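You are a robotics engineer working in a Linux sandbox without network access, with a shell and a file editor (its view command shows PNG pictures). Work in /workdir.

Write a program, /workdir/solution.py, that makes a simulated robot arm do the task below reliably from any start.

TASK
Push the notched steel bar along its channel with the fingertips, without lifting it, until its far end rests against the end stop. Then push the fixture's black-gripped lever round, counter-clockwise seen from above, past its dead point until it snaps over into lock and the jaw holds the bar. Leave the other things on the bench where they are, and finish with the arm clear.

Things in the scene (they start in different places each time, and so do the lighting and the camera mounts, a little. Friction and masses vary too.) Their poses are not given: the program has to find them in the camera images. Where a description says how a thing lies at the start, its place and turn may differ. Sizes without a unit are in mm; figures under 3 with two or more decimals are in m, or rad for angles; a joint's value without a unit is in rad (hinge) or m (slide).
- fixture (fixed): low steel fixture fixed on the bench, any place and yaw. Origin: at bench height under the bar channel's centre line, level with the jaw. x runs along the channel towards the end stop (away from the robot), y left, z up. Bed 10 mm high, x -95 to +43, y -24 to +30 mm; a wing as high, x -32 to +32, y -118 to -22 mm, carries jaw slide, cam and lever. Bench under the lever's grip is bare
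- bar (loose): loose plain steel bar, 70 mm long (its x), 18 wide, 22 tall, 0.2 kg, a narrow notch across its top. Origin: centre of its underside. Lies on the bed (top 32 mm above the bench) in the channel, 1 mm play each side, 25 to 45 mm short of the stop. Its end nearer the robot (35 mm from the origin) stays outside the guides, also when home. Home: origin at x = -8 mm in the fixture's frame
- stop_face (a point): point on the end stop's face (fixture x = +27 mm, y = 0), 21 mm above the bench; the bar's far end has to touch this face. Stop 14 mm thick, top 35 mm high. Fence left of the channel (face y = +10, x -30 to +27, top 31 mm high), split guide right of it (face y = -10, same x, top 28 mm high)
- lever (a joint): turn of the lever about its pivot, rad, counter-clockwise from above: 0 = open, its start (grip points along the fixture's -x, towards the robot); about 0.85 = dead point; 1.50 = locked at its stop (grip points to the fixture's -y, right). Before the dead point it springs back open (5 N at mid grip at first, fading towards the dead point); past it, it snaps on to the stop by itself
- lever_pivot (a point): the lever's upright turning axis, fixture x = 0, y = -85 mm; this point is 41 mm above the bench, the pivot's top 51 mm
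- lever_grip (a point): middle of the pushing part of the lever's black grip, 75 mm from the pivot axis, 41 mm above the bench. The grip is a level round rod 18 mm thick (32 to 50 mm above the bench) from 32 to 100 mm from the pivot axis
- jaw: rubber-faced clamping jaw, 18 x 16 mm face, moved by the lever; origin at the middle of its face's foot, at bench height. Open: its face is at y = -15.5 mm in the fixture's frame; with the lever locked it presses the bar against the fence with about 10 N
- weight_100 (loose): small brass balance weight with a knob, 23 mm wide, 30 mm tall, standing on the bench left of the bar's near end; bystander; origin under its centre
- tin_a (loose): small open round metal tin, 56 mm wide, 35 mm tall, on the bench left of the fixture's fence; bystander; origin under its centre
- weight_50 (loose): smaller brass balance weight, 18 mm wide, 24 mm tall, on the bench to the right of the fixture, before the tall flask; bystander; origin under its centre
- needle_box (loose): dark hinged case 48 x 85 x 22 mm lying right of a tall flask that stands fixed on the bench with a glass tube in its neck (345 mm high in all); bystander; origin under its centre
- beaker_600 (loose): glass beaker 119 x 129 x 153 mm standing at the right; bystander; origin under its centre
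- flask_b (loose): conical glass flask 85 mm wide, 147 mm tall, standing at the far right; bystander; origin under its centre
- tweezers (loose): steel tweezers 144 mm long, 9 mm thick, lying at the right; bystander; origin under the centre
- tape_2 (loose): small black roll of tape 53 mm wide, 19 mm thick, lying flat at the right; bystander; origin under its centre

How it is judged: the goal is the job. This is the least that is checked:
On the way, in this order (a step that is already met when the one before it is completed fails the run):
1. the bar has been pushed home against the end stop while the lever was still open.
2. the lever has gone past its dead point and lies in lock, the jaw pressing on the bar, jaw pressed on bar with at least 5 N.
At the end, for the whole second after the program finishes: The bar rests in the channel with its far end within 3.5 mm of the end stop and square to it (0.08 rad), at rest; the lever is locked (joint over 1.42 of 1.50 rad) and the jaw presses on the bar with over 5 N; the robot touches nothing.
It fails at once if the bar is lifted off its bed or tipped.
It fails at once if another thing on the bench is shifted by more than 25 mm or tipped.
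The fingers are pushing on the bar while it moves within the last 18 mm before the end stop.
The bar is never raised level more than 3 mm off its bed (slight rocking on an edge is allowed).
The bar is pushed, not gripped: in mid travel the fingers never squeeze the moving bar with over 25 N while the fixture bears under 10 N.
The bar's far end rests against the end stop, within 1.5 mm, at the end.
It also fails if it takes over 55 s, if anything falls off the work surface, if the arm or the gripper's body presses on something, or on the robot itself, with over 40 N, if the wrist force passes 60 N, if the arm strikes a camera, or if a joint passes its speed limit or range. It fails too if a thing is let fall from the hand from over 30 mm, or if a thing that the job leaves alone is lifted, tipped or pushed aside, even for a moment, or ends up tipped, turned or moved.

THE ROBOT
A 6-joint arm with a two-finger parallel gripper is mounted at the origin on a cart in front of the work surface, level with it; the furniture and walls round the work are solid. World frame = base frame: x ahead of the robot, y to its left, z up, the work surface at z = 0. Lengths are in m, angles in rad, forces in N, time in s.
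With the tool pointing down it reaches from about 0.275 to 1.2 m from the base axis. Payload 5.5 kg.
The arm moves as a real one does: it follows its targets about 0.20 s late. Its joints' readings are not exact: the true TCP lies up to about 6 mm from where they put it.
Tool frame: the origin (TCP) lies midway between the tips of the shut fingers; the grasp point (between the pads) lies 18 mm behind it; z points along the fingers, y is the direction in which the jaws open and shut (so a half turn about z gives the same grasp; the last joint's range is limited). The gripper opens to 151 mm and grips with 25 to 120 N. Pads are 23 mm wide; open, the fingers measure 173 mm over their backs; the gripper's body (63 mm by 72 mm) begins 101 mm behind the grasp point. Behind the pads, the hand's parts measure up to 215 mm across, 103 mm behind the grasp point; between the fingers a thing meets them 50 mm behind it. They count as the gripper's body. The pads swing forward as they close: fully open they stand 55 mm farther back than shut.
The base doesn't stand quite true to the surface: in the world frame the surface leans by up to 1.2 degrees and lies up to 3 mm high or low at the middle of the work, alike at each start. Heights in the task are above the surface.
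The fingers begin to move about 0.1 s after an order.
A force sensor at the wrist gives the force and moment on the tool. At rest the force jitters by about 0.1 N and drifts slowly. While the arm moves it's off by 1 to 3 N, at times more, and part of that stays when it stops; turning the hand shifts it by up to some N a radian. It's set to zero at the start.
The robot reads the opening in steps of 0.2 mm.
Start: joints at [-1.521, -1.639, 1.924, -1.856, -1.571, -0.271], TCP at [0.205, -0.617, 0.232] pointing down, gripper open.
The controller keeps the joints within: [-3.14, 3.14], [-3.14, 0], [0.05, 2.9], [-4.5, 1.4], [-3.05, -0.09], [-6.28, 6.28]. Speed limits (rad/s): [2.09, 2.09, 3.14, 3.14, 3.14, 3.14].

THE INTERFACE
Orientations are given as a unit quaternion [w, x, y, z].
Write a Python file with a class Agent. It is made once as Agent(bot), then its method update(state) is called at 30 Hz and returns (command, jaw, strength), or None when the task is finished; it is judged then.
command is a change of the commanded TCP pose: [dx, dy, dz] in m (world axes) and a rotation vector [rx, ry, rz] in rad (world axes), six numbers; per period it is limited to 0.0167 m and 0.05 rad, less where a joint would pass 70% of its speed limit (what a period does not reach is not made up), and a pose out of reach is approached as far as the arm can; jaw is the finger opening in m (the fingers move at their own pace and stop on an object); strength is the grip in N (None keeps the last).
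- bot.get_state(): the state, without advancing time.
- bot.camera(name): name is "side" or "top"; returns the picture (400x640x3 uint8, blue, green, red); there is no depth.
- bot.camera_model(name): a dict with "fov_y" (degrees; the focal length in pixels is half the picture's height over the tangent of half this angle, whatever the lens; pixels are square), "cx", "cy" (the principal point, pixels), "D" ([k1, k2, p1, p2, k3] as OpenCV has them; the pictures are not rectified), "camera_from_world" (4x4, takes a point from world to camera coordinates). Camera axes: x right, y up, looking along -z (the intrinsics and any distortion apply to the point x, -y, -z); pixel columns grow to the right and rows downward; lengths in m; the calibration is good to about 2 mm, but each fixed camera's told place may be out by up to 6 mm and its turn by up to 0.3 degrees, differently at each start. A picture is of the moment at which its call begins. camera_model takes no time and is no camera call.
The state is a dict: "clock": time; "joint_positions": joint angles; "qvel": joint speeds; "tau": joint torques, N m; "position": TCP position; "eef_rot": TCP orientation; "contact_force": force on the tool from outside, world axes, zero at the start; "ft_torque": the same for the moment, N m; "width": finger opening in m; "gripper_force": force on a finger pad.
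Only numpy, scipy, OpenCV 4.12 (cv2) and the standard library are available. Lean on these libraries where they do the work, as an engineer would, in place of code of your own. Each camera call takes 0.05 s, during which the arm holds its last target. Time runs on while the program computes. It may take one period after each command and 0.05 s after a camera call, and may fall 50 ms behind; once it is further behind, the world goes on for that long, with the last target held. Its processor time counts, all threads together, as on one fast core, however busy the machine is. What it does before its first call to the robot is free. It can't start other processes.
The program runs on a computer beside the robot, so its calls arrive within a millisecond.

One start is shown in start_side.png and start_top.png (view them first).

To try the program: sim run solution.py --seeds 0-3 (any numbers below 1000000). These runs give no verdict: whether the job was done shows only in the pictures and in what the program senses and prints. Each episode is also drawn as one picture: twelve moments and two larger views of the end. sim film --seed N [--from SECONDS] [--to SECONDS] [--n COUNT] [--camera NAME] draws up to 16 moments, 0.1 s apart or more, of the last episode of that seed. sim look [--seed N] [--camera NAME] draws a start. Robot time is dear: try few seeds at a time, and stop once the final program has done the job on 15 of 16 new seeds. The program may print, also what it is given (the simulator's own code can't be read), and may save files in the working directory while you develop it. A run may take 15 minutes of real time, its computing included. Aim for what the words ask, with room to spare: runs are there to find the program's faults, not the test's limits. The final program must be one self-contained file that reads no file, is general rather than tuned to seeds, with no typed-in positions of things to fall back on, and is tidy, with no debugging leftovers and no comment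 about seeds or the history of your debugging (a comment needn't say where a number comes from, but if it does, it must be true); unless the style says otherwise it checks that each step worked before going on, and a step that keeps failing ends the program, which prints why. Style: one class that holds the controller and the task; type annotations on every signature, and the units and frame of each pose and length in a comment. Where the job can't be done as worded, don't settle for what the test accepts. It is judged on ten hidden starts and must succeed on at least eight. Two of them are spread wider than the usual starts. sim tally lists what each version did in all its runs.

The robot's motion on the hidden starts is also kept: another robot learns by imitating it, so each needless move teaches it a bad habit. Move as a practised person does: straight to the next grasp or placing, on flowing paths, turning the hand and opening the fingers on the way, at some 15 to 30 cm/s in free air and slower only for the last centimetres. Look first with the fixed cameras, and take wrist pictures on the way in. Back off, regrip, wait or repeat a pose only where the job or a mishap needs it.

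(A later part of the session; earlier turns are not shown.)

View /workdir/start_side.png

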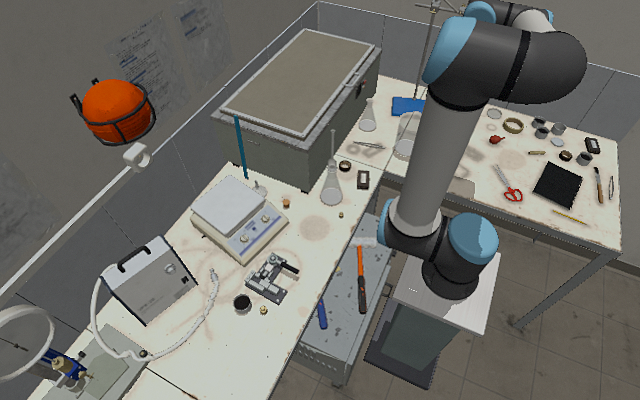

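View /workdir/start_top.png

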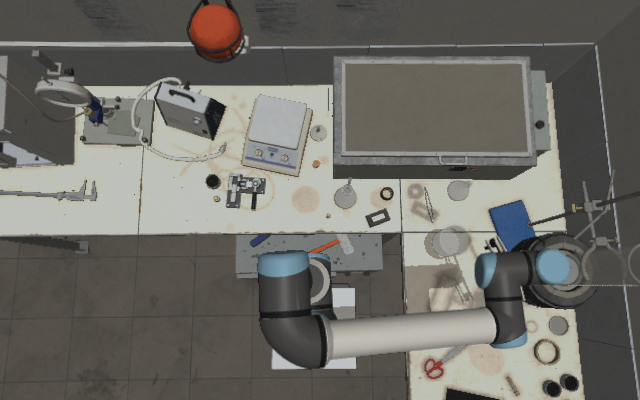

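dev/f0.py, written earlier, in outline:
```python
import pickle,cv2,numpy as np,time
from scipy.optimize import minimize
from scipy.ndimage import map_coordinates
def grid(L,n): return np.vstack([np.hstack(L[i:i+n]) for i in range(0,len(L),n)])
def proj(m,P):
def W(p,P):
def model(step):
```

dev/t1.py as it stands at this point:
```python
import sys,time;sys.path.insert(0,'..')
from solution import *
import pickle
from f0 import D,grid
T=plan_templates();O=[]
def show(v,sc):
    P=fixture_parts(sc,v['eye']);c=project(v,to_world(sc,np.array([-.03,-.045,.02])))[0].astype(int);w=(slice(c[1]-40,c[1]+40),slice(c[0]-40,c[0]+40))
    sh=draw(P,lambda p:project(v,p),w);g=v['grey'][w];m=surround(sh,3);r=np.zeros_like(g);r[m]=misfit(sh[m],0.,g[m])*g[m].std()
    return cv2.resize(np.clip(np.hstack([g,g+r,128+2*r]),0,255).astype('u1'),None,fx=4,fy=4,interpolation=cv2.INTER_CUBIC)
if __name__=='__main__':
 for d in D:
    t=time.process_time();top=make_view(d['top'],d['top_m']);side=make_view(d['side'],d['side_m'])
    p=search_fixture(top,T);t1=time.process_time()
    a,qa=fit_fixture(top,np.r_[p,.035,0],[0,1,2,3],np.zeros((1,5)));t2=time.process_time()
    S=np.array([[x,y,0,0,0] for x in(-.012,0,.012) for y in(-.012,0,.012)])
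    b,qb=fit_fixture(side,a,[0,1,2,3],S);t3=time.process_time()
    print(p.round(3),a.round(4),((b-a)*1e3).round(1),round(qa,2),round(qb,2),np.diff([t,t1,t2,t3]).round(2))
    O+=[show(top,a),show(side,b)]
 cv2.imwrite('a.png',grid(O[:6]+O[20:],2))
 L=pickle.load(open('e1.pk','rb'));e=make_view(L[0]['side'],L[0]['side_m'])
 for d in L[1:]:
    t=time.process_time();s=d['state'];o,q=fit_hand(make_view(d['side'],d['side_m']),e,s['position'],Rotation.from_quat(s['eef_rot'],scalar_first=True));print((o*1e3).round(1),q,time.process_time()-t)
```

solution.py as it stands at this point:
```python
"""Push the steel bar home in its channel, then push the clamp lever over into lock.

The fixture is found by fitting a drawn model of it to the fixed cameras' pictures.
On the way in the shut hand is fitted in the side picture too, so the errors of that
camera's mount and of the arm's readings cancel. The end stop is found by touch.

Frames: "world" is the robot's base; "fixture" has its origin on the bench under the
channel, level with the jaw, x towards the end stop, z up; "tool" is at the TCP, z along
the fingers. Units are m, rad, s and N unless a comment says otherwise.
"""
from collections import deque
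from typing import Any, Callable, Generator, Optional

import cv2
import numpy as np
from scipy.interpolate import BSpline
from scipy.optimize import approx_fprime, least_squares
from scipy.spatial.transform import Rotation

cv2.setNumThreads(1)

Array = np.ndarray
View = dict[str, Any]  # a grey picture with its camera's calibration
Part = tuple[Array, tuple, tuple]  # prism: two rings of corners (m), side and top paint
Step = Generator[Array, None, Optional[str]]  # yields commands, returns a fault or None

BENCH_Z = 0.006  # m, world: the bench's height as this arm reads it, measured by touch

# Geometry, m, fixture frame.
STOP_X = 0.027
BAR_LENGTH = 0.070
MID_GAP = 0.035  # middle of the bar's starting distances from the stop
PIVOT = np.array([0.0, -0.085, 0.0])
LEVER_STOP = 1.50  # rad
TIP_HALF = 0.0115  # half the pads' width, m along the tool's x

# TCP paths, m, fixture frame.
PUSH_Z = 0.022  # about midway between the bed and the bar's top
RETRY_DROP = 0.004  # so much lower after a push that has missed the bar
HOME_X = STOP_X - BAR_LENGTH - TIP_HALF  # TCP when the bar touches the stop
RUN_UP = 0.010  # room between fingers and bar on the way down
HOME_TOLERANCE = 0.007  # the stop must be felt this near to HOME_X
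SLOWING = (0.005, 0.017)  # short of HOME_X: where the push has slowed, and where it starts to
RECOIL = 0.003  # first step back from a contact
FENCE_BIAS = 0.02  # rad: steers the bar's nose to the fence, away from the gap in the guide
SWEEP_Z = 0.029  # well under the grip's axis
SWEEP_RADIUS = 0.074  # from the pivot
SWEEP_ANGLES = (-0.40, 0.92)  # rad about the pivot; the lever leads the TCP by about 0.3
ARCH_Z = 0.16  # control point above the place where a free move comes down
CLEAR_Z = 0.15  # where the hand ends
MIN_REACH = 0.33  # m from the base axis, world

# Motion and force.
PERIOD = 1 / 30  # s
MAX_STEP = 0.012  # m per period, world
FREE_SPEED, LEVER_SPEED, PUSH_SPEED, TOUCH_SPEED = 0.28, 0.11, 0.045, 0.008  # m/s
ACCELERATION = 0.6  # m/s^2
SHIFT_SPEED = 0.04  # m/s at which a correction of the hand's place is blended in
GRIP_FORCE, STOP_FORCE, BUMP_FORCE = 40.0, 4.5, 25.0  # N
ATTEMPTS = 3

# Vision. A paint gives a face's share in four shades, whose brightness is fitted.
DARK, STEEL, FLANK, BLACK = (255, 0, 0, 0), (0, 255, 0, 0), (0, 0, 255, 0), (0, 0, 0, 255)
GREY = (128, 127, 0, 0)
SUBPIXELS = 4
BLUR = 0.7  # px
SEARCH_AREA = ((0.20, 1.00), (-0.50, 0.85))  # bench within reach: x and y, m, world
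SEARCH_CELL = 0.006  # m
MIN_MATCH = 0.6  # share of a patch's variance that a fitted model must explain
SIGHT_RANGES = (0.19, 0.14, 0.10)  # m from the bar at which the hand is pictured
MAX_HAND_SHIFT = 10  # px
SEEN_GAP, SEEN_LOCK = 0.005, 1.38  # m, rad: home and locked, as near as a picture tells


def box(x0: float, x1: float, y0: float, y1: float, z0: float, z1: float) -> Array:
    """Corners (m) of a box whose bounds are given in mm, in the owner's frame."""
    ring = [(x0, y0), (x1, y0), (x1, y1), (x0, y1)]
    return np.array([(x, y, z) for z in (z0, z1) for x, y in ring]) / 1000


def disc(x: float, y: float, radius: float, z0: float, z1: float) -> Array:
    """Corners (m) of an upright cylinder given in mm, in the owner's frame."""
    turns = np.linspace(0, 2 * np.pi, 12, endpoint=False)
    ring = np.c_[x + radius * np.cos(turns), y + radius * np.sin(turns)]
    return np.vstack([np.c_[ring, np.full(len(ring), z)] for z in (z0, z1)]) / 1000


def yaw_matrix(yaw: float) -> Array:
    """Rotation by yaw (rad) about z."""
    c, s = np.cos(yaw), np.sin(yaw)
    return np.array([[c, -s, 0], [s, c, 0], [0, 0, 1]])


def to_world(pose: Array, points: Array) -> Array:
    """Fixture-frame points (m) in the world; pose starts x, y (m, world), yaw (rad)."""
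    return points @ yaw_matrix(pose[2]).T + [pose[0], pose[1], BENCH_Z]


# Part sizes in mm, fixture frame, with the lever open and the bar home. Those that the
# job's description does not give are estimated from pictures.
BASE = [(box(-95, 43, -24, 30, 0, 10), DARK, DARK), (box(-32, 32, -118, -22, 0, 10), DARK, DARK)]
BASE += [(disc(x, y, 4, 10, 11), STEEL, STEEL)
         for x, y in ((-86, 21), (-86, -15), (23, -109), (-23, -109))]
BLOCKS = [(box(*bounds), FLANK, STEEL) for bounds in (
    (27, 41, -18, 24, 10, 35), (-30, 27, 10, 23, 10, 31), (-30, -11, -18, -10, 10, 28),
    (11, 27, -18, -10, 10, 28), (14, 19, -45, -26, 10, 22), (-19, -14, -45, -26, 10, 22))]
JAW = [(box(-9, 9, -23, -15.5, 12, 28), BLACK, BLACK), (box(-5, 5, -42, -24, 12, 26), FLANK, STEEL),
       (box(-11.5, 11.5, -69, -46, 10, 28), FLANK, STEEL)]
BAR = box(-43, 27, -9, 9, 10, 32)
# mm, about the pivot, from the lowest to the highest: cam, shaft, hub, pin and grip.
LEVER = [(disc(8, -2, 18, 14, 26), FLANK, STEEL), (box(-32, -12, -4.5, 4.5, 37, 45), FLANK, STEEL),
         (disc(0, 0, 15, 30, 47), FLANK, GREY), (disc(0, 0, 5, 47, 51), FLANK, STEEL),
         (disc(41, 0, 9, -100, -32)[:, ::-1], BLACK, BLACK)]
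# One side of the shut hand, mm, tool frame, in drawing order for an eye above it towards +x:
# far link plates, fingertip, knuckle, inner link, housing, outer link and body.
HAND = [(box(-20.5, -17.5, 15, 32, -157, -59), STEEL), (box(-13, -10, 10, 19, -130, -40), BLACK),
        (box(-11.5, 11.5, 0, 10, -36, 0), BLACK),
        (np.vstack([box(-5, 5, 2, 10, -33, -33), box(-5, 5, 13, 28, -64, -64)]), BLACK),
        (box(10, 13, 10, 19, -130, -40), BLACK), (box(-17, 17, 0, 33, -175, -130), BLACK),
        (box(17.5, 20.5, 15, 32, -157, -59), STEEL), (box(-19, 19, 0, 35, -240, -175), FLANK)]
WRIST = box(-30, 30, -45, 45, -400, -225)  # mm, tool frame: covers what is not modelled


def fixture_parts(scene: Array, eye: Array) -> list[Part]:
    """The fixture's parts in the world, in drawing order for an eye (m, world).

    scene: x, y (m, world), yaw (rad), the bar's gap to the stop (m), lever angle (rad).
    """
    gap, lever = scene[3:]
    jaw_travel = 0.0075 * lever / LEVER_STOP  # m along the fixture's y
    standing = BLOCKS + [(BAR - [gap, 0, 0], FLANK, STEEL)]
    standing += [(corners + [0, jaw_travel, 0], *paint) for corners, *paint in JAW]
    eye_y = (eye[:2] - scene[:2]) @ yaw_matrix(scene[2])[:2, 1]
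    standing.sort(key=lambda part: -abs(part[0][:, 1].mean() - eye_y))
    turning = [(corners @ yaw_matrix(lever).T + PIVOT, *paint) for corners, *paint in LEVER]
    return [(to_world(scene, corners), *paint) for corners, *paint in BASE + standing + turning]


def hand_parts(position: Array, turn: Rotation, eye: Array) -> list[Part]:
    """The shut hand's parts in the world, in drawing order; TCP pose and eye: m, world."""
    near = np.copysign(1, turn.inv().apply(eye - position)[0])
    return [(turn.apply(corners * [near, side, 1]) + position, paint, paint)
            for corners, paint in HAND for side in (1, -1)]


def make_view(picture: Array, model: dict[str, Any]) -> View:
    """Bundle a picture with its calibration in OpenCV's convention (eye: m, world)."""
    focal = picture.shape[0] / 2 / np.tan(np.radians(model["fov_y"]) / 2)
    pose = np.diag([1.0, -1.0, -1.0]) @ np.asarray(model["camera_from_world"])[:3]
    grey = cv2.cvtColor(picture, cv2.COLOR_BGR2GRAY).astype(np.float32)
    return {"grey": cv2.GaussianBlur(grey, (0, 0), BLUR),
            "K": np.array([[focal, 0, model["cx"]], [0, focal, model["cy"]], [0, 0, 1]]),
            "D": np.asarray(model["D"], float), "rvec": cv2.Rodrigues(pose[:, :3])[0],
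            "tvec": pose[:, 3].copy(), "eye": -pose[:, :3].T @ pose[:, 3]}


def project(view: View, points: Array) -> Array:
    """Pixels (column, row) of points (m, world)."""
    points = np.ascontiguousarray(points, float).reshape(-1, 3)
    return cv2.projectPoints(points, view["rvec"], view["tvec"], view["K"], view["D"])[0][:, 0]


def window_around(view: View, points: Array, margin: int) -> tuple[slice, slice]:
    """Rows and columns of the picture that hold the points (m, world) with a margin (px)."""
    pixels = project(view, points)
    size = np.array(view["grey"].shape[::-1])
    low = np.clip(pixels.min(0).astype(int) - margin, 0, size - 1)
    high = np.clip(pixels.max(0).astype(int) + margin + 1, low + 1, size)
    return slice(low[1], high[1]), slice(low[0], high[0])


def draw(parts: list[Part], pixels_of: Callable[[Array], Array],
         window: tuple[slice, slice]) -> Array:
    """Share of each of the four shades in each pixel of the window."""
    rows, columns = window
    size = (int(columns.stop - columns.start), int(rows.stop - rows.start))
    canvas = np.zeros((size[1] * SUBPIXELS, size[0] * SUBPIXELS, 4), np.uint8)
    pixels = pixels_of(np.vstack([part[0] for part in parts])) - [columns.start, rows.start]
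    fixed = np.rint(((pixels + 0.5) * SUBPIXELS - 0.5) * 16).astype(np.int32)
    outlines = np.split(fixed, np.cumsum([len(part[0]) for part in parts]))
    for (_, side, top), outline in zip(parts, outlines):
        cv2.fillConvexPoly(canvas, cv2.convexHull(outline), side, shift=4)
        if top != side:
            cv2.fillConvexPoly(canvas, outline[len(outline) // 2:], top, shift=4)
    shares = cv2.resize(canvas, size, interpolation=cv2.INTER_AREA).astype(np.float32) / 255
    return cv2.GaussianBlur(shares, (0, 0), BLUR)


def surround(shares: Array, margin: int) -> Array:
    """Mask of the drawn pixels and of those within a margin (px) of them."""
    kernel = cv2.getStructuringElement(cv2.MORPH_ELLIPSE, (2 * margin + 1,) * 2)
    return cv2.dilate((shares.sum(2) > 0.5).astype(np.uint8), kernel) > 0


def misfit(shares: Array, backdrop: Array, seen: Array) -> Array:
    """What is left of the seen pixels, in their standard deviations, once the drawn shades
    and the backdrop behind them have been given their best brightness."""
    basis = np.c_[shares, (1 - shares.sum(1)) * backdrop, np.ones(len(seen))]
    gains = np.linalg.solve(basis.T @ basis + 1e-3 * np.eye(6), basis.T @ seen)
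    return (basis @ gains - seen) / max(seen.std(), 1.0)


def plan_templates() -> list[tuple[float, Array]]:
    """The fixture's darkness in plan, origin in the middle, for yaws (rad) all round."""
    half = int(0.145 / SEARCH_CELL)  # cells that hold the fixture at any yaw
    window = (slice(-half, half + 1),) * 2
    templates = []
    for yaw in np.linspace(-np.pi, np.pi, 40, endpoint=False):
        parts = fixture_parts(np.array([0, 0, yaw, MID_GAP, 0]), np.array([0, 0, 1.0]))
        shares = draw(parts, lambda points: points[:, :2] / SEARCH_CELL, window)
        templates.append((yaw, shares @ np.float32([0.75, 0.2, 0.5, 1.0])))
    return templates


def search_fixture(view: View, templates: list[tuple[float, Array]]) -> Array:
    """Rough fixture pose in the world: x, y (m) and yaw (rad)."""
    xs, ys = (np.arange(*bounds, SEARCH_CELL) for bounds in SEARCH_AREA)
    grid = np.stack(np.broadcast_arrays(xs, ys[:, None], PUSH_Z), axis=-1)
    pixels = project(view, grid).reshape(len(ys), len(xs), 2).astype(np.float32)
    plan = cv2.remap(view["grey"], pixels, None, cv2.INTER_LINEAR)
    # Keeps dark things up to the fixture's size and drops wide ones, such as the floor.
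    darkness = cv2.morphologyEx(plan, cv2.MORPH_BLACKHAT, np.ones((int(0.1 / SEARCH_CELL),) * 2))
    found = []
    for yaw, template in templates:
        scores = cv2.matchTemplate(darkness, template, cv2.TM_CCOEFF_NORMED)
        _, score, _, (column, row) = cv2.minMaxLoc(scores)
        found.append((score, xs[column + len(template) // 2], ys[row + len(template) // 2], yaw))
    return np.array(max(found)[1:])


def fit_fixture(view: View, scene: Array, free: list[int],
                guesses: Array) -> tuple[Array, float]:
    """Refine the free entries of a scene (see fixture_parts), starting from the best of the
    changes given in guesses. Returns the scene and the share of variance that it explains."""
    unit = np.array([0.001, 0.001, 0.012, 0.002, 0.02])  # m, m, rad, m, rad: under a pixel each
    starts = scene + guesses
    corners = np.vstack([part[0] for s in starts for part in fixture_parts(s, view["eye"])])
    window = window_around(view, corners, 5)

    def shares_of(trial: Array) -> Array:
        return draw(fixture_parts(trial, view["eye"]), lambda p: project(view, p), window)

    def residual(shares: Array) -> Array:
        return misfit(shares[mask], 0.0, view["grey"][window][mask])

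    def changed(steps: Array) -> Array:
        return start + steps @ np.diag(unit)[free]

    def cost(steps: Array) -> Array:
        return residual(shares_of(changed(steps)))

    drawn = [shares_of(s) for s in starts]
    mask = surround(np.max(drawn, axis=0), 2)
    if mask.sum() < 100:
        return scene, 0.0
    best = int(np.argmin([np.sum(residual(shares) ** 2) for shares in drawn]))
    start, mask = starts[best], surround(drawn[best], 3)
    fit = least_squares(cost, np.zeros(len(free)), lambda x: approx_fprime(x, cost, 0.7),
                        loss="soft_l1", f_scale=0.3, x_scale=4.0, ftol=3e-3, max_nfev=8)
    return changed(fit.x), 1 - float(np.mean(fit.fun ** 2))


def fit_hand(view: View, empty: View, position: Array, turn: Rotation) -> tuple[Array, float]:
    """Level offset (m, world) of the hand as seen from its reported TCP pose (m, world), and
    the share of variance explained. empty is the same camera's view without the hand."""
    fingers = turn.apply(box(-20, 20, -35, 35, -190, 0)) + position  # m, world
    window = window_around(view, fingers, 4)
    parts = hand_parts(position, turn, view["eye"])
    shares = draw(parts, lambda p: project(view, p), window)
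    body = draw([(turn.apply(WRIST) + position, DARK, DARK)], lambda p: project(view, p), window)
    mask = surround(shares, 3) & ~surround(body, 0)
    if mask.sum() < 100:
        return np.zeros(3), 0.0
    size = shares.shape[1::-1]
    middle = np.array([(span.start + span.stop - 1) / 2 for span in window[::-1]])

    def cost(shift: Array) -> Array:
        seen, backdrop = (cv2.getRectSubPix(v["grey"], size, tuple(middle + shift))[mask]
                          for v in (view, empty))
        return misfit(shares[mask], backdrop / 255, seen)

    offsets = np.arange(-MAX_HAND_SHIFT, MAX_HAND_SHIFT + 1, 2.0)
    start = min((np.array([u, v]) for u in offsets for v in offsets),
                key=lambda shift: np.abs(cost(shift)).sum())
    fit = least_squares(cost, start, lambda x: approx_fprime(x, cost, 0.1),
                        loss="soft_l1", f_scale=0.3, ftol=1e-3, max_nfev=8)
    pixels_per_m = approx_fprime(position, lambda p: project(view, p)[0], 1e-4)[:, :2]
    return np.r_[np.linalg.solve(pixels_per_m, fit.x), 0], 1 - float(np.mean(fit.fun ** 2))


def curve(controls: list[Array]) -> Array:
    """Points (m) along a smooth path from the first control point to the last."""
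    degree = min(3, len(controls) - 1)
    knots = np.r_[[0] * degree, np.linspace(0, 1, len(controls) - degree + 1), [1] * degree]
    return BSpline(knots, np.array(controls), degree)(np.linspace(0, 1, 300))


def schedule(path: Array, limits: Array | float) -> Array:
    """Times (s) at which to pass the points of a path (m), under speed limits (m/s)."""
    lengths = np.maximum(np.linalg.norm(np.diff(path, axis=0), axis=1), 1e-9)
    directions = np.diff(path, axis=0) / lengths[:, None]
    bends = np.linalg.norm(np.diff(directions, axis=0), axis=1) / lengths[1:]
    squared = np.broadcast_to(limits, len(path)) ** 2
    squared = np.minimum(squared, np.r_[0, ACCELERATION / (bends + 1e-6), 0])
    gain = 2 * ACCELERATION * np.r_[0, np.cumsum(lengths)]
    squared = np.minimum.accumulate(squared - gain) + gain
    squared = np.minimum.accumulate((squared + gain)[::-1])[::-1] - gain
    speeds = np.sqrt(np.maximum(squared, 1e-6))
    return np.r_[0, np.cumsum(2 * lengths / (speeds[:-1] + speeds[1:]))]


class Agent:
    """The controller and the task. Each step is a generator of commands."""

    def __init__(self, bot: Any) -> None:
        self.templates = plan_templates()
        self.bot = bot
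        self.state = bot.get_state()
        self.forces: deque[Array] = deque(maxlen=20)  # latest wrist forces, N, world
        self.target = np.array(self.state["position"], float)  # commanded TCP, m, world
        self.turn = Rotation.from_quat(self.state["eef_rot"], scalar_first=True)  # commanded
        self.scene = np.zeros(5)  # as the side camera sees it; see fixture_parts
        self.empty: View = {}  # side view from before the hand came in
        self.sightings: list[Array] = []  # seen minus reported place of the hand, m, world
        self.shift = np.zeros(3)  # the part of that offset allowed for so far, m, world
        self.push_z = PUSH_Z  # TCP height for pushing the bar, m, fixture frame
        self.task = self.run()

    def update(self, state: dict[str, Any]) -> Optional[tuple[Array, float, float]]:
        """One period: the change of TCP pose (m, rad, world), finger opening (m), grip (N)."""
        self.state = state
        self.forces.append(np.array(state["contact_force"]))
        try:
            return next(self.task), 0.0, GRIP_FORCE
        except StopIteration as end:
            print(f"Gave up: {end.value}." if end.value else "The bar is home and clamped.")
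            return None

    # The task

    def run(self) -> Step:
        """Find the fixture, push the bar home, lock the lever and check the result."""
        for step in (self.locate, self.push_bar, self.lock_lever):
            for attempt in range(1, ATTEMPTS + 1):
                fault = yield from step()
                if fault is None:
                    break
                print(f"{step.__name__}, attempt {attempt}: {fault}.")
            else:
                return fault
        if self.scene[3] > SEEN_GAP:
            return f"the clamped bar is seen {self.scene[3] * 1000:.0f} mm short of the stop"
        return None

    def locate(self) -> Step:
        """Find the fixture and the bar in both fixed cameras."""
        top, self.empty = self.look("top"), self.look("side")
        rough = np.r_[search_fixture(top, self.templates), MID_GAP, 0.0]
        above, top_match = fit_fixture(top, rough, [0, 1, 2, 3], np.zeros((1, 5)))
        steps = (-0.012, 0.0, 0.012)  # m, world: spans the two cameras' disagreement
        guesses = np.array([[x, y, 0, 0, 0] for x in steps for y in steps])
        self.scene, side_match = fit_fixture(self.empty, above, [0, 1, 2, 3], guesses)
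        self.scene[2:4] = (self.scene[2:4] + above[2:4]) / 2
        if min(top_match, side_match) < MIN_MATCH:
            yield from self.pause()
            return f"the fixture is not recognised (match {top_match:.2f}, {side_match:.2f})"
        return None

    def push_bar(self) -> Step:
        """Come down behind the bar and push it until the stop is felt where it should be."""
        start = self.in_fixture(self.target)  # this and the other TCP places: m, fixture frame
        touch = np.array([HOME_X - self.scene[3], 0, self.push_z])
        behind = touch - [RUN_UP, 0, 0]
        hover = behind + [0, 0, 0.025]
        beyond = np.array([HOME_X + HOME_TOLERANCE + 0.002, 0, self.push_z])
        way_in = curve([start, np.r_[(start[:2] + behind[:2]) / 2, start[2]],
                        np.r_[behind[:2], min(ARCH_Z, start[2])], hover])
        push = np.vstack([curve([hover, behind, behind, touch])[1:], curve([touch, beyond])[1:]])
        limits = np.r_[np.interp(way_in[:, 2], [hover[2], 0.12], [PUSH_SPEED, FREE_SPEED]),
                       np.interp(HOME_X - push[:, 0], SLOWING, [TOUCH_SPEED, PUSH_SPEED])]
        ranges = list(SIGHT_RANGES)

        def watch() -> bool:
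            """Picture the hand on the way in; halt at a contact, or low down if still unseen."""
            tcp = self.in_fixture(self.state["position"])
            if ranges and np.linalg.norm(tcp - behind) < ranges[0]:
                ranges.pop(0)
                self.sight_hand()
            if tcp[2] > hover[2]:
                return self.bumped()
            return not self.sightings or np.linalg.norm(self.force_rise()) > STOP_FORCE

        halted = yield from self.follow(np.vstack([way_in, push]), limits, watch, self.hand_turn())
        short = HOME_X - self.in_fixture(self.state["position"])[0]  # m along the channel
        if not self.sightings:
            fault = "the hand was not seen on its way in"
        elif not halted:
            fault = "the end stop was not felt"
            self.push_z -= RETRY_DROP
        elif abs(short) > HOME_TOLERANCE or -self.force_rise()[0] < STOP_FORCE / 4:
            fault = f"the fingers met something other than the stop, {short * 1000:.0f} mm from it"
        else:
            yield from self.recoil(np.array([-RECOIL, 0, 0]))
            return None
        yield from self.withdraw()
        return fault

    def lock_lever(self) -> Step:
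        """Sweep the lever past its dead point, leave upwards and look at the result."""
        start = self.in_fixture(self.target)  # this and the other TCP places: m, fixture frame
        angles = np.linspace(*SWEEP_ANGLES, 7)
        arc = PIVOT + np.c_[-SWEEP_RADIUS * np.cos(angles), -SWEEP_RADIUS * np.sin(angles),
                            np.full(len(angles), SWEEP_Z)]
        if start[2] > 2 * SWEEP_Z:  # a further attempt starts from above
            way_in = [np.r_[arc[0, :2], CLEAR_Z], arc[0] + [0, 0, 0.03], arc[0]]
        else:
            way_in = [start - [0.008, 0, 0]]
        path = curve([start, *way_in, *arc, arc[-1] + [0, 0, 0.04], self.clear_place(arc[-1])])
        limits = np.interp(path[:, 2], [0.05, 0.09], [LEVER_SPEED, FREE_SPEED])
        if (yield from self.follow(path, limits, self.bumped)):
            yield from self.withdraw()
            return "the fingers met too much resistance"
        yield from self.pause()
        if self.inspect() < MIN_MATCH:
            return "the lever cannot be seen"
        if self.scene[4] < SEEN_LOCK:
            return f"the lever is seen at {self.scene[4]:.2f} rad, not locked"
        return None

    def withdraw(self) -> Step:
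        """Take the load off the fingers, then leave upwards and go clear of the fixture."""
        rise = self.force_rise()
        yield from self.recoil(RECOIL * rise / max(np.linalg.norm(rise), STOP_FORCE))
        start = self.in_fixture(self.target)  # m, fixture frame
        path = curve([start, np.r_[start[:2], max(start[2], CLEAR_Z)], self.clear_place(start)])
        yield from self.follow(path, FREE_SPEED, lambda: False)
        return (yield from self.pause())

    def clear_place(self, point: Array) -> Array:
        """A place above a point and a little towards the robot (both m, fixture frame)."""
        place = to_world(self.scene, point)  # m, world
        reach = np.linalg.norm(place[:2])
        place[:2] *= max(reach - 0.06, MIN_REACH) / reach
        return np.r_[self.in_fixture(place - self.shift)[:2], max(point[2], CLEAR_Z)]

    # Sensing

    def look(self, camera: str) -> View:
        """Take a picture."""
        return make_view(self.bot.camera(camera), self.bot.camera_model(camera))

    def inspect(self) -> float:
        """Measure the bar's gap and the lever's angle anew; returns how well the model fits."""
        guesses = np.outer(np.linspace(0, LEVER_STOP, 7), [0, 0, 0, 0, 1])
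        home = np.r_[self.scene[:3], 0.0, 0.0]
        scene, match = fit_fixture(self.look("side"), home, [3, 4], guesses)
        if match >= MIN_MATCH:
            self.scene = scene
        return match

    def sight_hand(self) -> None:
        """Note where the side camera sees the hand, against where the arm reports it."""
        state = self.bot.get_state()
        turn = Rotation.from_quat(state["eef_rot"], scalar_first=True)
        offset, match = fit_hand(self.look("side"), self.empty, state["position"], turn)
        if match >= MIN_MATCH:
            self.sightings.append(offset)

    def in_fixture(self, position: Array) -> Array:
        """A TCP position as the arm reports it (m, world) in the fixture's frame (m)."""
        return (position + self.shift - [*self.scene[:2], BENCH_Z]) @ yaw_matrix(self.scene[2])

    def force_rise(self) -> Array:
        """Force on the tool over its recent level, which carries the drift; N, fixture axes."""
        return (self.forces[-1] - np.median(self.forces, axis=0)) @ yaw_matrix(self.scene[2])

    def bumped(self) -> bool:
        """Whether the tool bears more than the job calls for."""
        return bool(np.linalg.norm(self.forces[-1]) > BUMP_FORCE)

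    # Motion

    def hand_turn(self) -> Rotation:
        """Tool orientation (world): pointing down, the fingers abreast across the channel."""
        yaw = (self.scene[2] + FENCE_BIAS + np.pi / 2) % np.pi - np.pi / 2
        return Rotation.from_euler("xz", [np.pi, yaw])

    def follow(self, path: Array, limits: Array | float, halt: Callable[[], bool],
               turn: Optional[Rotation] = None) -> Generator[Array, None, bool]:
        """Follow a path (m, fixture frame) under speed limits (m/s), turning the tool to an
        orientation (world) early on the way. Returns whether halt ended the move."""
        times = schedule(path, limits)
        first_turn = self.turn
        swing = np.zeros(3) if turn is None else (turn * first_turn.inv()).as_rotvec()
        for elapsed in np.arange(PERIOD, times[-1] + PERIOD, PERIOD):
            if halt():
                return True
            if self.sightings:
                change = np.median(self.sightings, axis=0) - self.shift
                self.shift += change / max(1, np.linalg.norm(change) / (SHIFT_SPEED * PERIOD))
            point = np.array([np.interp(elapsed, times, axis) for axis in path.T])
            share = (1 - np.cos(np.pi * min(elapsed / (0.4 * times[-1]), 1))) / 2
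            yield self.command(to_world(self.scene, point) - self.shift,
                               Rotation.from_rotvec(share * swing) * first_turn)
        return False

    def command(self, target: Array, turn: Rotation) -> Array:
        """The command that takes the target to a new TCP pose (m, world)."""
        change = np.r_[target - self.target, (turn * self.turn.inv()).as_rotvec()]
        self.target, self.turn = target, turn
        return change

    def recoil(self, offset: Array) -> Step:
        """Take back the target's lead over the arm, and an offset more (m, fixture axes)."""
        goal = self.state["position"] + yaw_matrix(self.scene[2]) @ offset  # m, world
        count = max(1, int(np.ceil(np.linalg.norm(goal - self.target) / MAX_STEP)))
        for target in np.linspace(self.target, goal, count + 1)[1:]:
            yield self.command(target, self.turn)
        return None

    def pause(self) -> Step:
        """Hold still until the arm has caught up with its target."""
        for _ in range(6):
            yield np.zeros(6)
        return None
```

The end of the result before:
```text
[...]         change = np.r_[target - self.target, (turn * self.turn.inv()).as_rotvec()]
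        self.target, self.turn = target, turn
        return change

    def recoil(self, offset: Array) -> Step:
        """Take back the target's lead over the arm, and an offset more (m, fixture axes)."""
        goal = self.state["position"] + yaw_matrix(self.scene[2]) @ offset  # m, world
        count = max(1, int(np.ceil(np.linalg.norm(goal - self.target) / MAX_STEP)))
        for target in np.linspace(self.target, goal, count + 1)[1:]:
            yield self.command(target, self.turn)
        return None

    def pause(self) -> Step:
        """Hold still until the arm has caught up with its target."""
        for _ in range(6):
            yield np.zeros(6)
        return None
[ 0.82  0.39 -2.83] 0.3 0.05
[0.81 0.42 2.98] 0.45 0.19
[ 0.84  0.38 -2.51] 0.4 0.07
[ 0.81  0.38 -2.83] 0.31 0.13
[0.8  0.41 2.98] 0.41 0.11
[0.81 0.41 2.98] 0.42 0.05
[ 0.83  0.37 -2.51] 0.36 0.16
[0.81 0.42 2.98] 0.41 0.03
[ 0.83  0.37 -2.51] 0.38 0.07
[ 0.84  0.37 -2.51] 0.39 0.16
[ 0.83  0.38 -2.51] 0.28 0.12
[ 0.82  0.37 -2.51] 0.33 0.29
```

```bash
cd /workdir/dev; cat > t4.py <<'E'
import sys;sys.path.insert(0,'..')
import solution as S
from solution import *
from f0 import D
T=plan_templates();mm=cv2.minMaxLoc
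for d in D:
    rec=[]
    def spy(a): rec.append(a);return mm(a)
    cv2.minMaxLoc=spy
    search_fixture(make_view(d['top'],d['top_m']),T);A=np.array(rec);k,i,j=np.unravel_index(A.argmax(),A.shape);b=A.max()
    B=A.copy();B[:,max(i-25,0):i+25,max(j-25,0):j+25]=0;C=A.copy();C[np.arange(k-3,k+4)%40]=0
    print(round(b,2),'elsewhere',round(B.max(),2),'other yaw',round(C.max(),2))
E
python3 t4.py
```

```text
0.69 elsewhere 0.6 other yaw 0.6
0.69 elsewhere 0.62 other yaw 0.63
0.65 elsewhere 0.59 other yaw 0.59
0.69 elsewhere 0.61 other yaw 0.61
0.69 elsewhere 0.64 other yaw 0.64
0.66 elsewhere 0.64 other yaw 0.64
0.7 elsewhere 0.61 other yaw 0.61
0.68 elsewhere 0.62 other yaw 0.62
0.68 elsewhere 0.6 other yaw 0.6
0.69 elsewhere 0.61 other yaw 0.61
0.73 elsewhere 0.59 other yaw 0.59
0.64 elsewhere 0.62 other yaw 0.62
```

```bash
cd /workdir; python3 - <<'E'
s=open('solution.py').read()
a=s.index("def plan_templates");b=s.index("def fit_fixture")
s=s[:a]+'''def plan_templates() -> list[Template]:
    """The fixture's darkness in plan, origin in the middle, for yaws (rad) all round."""
    half = int(0.145 / SEARCH_CELL)  # cells that hold the fixture at any yaw
    window = (slice(-half, half + 1),) * 2
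    templates = []
    for yaw in np.linspace(-np.pi, np.pi, 40, endpoint=False):
        parts = fixture_parts(np.array([0, 0, yaw, MID_GAP, 0]), np.array([0, 0, 1.0]))
        shares = draw(parts, lambda points: points[:, :2] / SEARCH_CELL, window)
        darkness, mask = shares @ np.float32([0.75, 0.2, 0.5, 1.0]), surround(shares, 3)
        pattern = (darkness - darkness[mask].mean()) * mask
        templates.append((yaw, pattern / np.linalg.norm(pattern), mask.astype(np.float32)))
    return templates


def search_fixture(view: View, templates: list[Template]) -> Array:
    """Rough fixture pose in the world: x, y (m) and yaw (rad)."""
    xs, ys = (np.arange(*bounds, SEARCH_CELL) for bounds in SEARCH_AREA)
    grid = np.stack(np.broadcast_arrays(xs, ys[:, None], PUSH_Z), axis=-1)
    pixels = project(view, grid).reshape(len(ys), len(xs), 2).astype(np.float32)
    plan = cv2.remap(view["grey"], pixels, None, cv2.INTER_LINEAR)
    # Keeps dark things up to the fixture's size and drops wide ones, such as the floor.
    darkness = cv2.morphologyEx(plan, cv2.MORPH_BLACKHAT, np.ones((int(0.1 / SEARCH_CELL),) * 2))
    found = []
    for yaw, pattern, mask in templates:
        # Masked correlation from three plain ones, which is much faster than OpenCV's own.
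        product, total, squares = (cv2.matchTemplate(*pair, cv2.TM_CCORR) for pair in (
            (darkness, pattern), (darkness, mask), (darkness ** 2, mask)))
        spread = np.sqrt(np.maximum(squares - total ** 2 / mask.sum(), mask.sum()))
        _, score, _, (column, row) = cv2.minMaxLoc(product / spread)
        found.append((score, xs[column + len(mask) // 2], ys[row + len(mask) // 2], yaw))
    return np.array(max(found)[1:])


'''+s[b:]
s=s.replace("Step = Gen","Template = tuple[float, Array, Array]  # yaw (rad), normalised plan pattern and its mask\nStep = Gen",1)
s=s.replace("backdrop: Array, seen","backdrop: Array | float, seen")
open('solution.py','w').write(s)
E
cd dev; python3 t4.py; OMP_NUM_THREADS=1 OPENBLAS_NUM_THREADS=1 python3 t1.py | head -12
```

```text
0.84 elsewhere 0.46 other yaw 0.56
0.87 elsewhere 0.48 other yaw 0.46
0.74 elsewhere 0.48 other yaw 0.52
0.91 elsewhere 0.46 other yaw 0.49
0.85 elsewhere 0.49 other yaw 0.49
0.85 elsewhere 0.45 other yaw 0.46
0.87 elsewhere 0.5 other yaw 0.48
0.81 elsewhere 0.45 other yaw 0.46
0.84 elsewhere 0.45 other yaw 0.48
0.86 elsewhere 0.46 other yaw 0.46
0.9 elsewhere 0.49 other yaw 0.49
0.71 elsewhere 0.48 other yaw 0.52
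[ 0.53   0.202 -0.628] [ 0.5271  0.2063 -0.5432  0.0299  0.    ] [ -8.7   9.1 -17.3   1.    0. ] 0.89 0.91 [0.11 0.1  0.13]
[0.536 0.376 0.   ] [0.5394 0.3763 0.0079 0.0374 0.    ] [ 3.2 -9.1  2.   2.3  0. ] 0.94 0.88 [0.14 0.06 0.12]
[ 0.536  0.358 -0.471] [ 0.535   0.3514 -0.5056  0.0352  0.    ] [-0.1  7.5 20.8 -2.6  0. ] 0.87 0.87 [0.12 0.1  0.16]
[ 0.524  0.154 -0.157] [ 0.5264  0.151  -0.2     0.0439  0.    ] [  2.7   7.3 -11.4   0.3   0. ] 0.94 0.83 [0.11 0.08 0.16]
[ 0.566  0.376 -0.471] [ 0.5652  0.3697 -0.4999  0.0317  0.    ] [ 3.6  3.  -5.3  0.2  0. ] 0.93 0.91 [0.11 0.13 0.13]
[ 0.56   0.28  -0.471] [ 0.5581  0.2834 -0.3845  0.0449  0.    ] [ 0.6  4.4 -2.1 -0.8  0. ] 0.96 0.89 [0.12 0.1  0.12]
[ 0.488  0.328 -0.314] [ 0.4858  0.3258 -0.3177  0.025   0.    ] [  3.2   8.  -17.2   0.8   0. ] 0.91 0.89 [0.11 0.09 0.17]
[ 0.476  0.442 -0.471] [ 0.4704  0.442  -0.4134  0.039   0.    ] [-3.3  3.3 -7.5  0.1  0. ] 0.81 0.87 [0.14 0.1  0.16]
[ 0.506  0.304 -0.157] [ 0.5003  0.3076 -0.0725  0.0277  0.    ] [ 0.2 -4.6 -7.8  0.2  0. ] 0.94 0.89 [0.09 0.1  0.17]
[ 0.506  0.304 -0.157] [ 0.5003  0.3069 -0.0831  0.0302  0.    ] [-10.3  10.2  -7.2   0.1   0. ] 0.93 0.87 [0.11 0.09 0.17]
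[ 0.536  0.274 -0.471] [ 0.5329  0.2744 -0.4593  0.0345  0.    ] [-1.9  7.2  8.3  0.7  0. ] 0.94 0.81 [0.12 0.1  0.14]
[ 0.512  0.34  -0.471] [ 0.5139  0.3351 -0.5353  0.0429  0.    ] [17.5  4.5  6.3 -1.   0. ] 0.83 0.79 [0.13 0.12 0.18]
```

```bash
cd /workdir; sed -i 's/steps = (-0.012, 0.0, 0.012)  #/steps = np.linspace(-0.02, 0.02, 5)  #/' solution.py; awk 'length>100{print FNR}' solution.py; sim run solution.py --seeds 100-107 | grep -v printed:
```

```text
seed 100: ran (11.42 s, 0.15 s of it while the program computed)
  peaks (forces smoothed over 0.04 s; joint_speed as a share of its limit): {'wrist_N': 9.51, 'joint_speed': 0.38}
    The bar is home and clamped.
seed 101: ran (11.27 s, 0.17 s of it while the program computed)
  peaks (forces smoothed over 0.04 s; joint_speed as a share of its limit): {'wrist_N': 9.77, 'joint_speed': 0.44}
    The bar is home and clamped.
seed 102: ran (11.59 s, 0.19 s of it while the program computed)
  peaks (forces smoothed over 0.04 s; joint_speed as a share of its limit): {'wrist_N': 9.42, 'joint_speed': 0.41}
    The bar is home and clamped.
seed 103: ran (10.94 s, 0.17 s of it while the program computed)
  peaks (forces smoothed over 0.04 s; joint_speed as a share of its limit): {'wrist_N': 11.94, 'joint_speed': 0.39}
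    The bar is home and clamped.
seed 104: ran (11.57 s, 0.17 s of it while the program computed)
  peaks (forces smoothed over 0.04 s; joint_speed as a share of its limit): {'wrist_N': 8.33, 'joint_speed': 0.42}
    The bar is home and clamped.
seed 105: ran (11.41 s, 0.14 s of it while the program computed)
  peaks (forces smoothed over 0.04 s; joint_speed as a share of its limit): {'wrist_N': 12.02, 'joint_speed': 0.48}
    The bar is home and clamped.
seed 106: ran (10.63 s, 0.13 s of it while the program computed)
  peaks (forces smoothed over 0.04 s; joint_speed as a share of its limit): {'wrist_N': 12.0, 'joint_speed': 0.36}
    The bar is home and clamped.
seed 107: ran (11.27 s, 0.13 s of it while the program computed)
  peaks (forces smoothed over 0.04 s; joint_speed as a share of its limit): {'wrist_N': 10.43, 'joint_speed': 0.44}
    The bar is home and clamped.
seed 100 drawn, picture: /workdir/pics/film_38_100.png
seed 101 drawn, picture: /workdir/pics/film_38_101.png
seed 102 drawn, picture: /workdir/pics/film_38_102.png
seed 103 drawn, picture: /workdir/pics/film_38_103.png
seed 104 drawn, picture: /workdir/pics/film_38_104.png
seed 105 drawn, picture: /workdir/pics/film_38_105.png
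seed 106 drawn, picture: /workdir/pics/film_38_106.png
seed 107 drawn, picture: /workdir/pics/film_38_107.png
8 run
```

```bash
cd /workdir; sim run solution.py --seeds 108-115 | grep -v -e printed: -e drawn; sim tally | tail -12; python3 - <<'E'
import cv2,glob,numpy as np
L=[]
for s in range(100,116):
    a=cv2.imread(glob.glob(f'pics/film_*_{s}.png')[0])[675:,600:]
    c=cv2.resize(a[225:400,140:340],None,fx=2.4,fy=2.4,interpolation=cv2.INTER_CUBIC);cv2.putText(c,str(s),(5,20),0,.7,(0,0,255),2);L.append(c)
cv2.imwrite('dev/a.png',np.vstack([np.hstack(L[i:i+4]) for i in range(0,16,4)]))
E
```

View /workdir/dev/a.png

```text
seed 108: ran (11.37 s, 0.3 s of it while the program computed)
  peaks (forces smoothed over 0.04 s; joint_speed as a share of its limit): {'wrist_N': 10.6, 'joint_speed': 0.41}
    The bar is home and clamped.
seed 109: ran (11.36 s, 0.16 s of it while the program computed)
  peaks (forces smoothed over 0.04 s; joint_speed as a share of its limit): {'wrist_N': 8.88, 'joint_speed': 0.47}
    The bar is home and clamped.
seed 110: ran (11.27 s, 0.27 s of it while the program computed)
  peaks (forces smoothed over 0.04 s; joint_speed as a share of its limit): {'wrist_N': 12.8, 'joint_speed': 0.41}
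    The bar is home and clamped.
seed 111: ran (10.88 s, 0.12 s of it while the program computed)
  peaks (forces smoothed over 0.04 s; joint_speed as a share of its limit): {'wrist_N': 13.12, 'joint_speed': 0.39}
    The bar is home and clamped.
seed 112: ran (11.65 s, 0.12 s of it while the program computed)
  peaks (forces smoothed over 0.04 s; joint_speed as a share of its limit): {'wrist_N': 9.09, 'joint_speed': 0.39}
    The bar is home and clamped.
seed 113: ran (10.97 s, 0.07 s of it while the program computed)
  peaks (forces smoothed over 0.04 s; joint_speed as a share of its limit): {'wrist_N': 10.71, 'joint_speed': 0.39}
    The bar is home and clamped.
seed 114: ran (10.97 s, 0.1 s of it while the program computed)
  peaks (forces smoothed over 0.04 s; joint_speed as a share of its limit): {'wrist_N': 13.06, 'joint_speed': 0.38}
    The bar is home and clamped.
seed 115: ran (11.47 s, 0.14 s of it while the program computed)
  peaks (forces smoothed over 0.04 s; joint_speed as a share of its limit): {'wrist_N': 14.56, 'joint_speed': 0.45}
    The bar is home and clamped.
8 run
version 1, dev/cap.py: 1 runs, on seeds 0; peak wrist force 0 N, highest fall 0 mm, largest shift of a thing to be left alone 0 mm
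version 2, dev/cap.py: 11 runs, on seeds 1-11; peak wrist force 0 N, highest fall 0 mm, largest shift of a thing to be left alone 0 mm
version 3, dev/e1.py: 1 runs, on seeds 1; peak wrist force 1 N, highest fall 0 mm, largest shift of a thing to be left alone 0 mm
version 4, dev/e2.py: 1 runs, on seeds 5; peak wrist force 1 N, highest fall 0 mm, largest shift of a thing to be left alone 0 mm
version 5, dev/run.py: 2 runs, on seeds 1-2; peak wrist force 17 N, highest fall 0 mm, largest shift of a thing to be left alone 0 mm
version 6, dev/run.py: 8 runs, on seeds 0-7; peak wrist force 17 N, highest fall 0 mm, largest shift of a thing to be left alone 0 mm
version 7, dev/run.py: 4 runs, on seeds 8-11; peak wrist force 20 N, highest fall 0 mm, largest shift of a thing to be left alone 0 mm
version 8, dev/run.py: 1 runs, on seeds 12; peak wrist force 9 N, highest fall 0 mm, largest shift of a thing to be left alone 0 mm
version 9, dev/run.py: 1 runs, on seeds 6; peak wrist force 63 N, highest fall 0 mm, largest shift of a thing to be left alone 0 mm
version 10, solution.py as it stands: 16 runs, on seeds 100-115; peak wrist force 15 N, highest fall 0 mm, largest shift of a thing to be left alone 0 mm
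```

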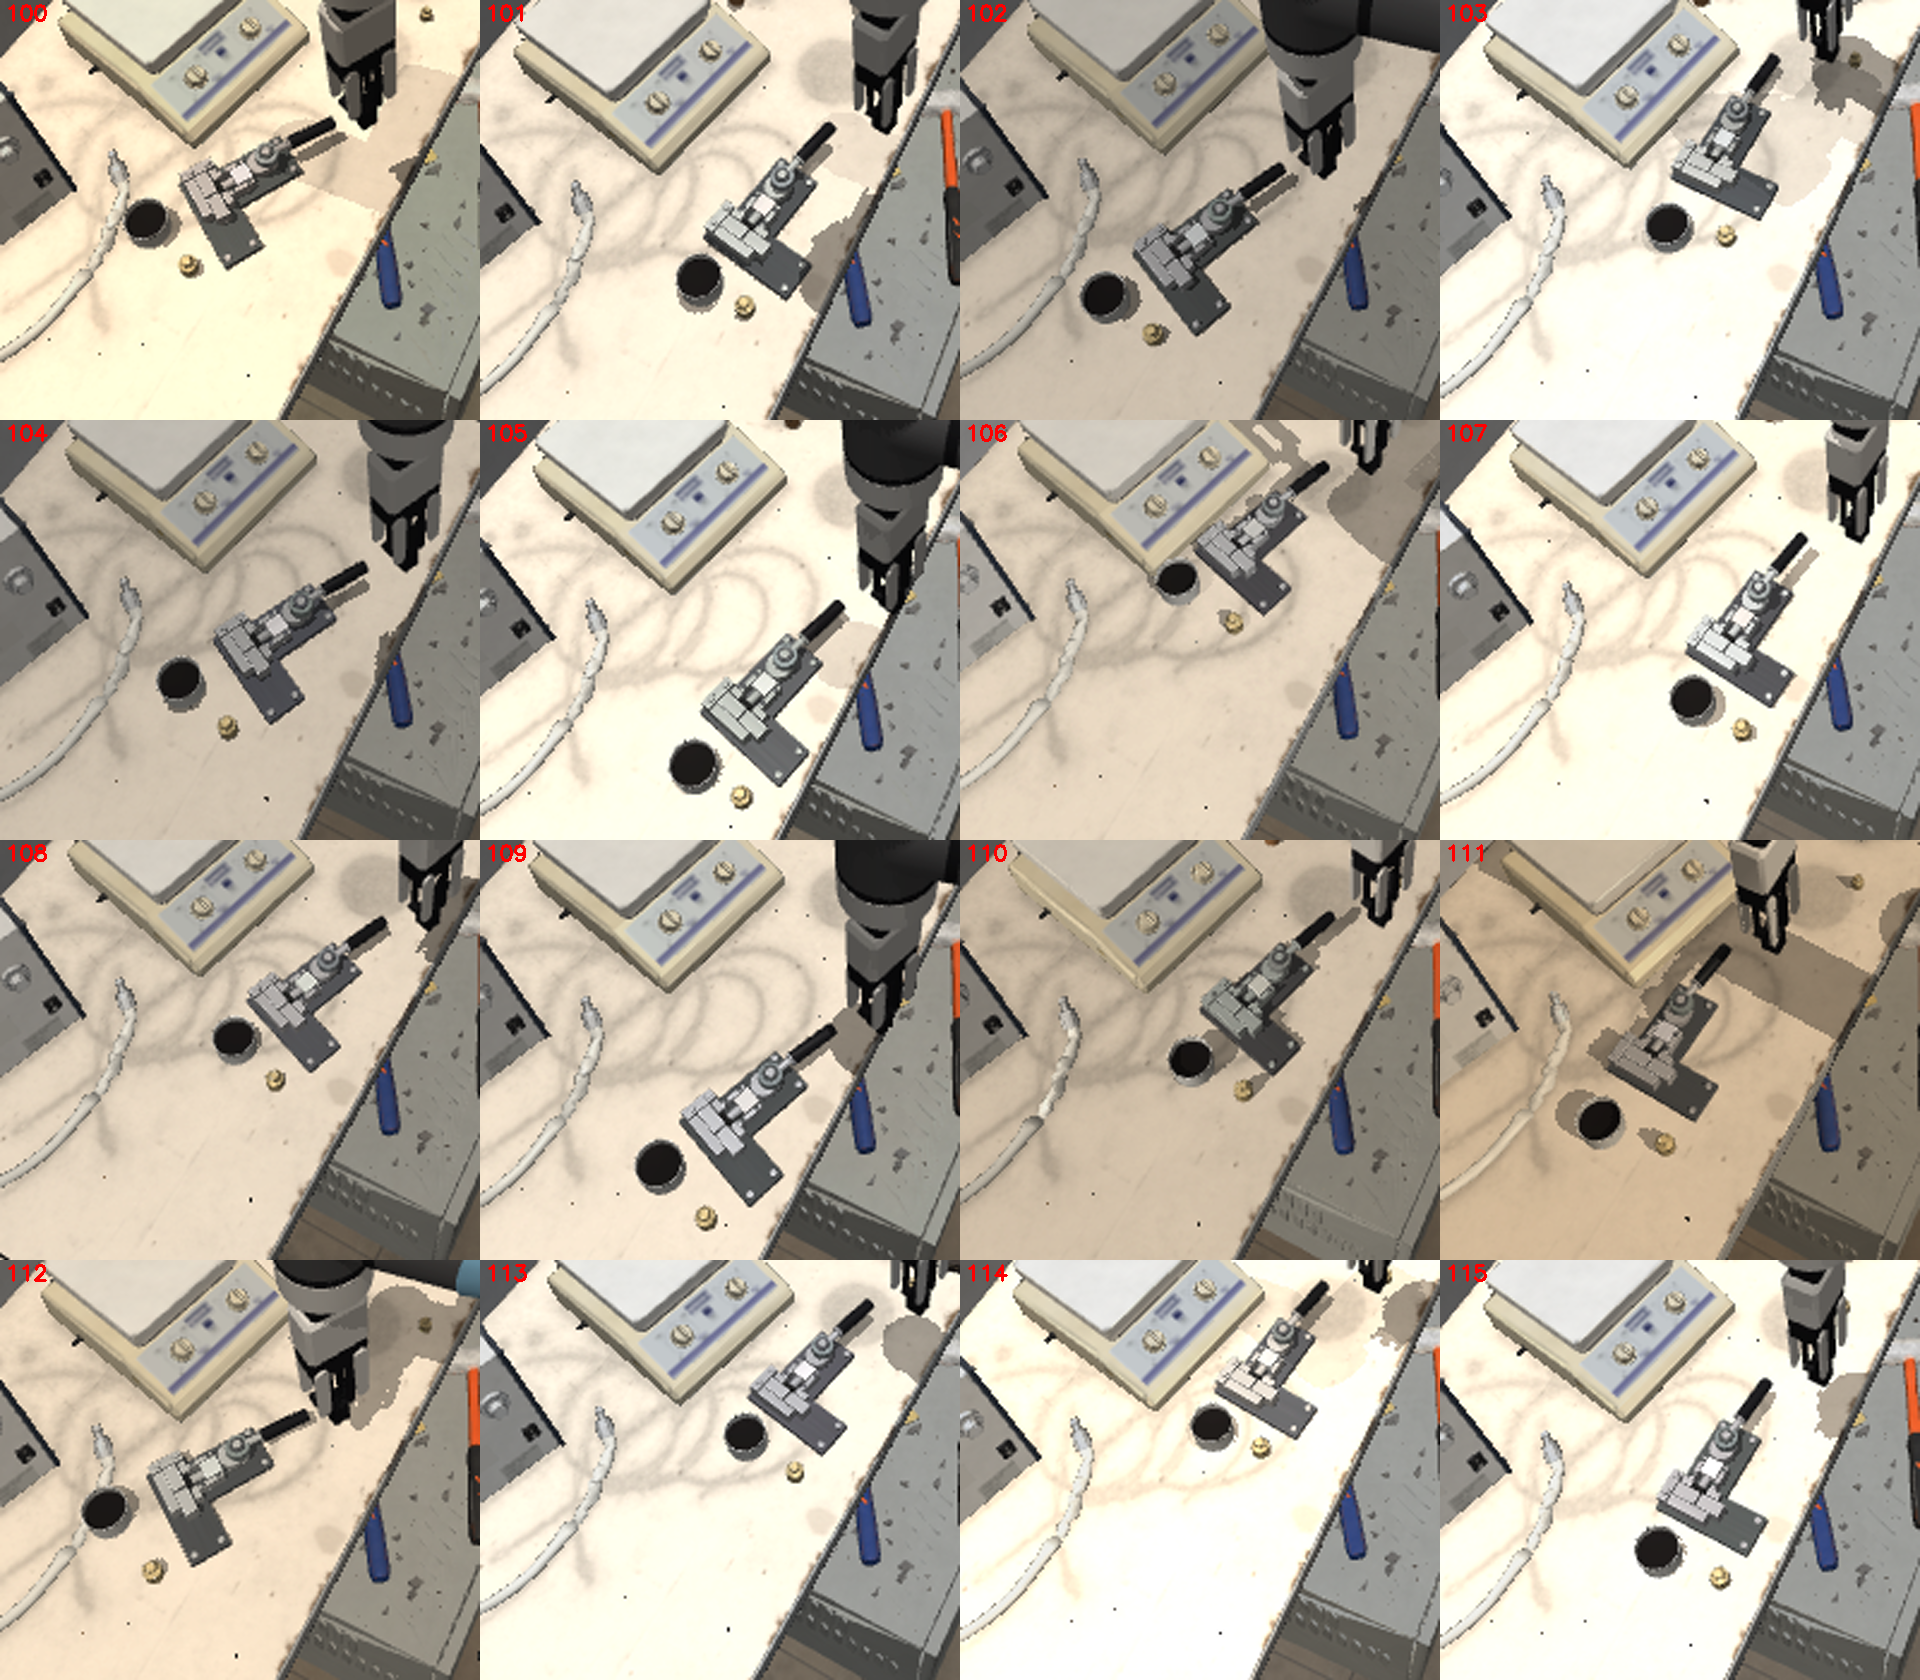

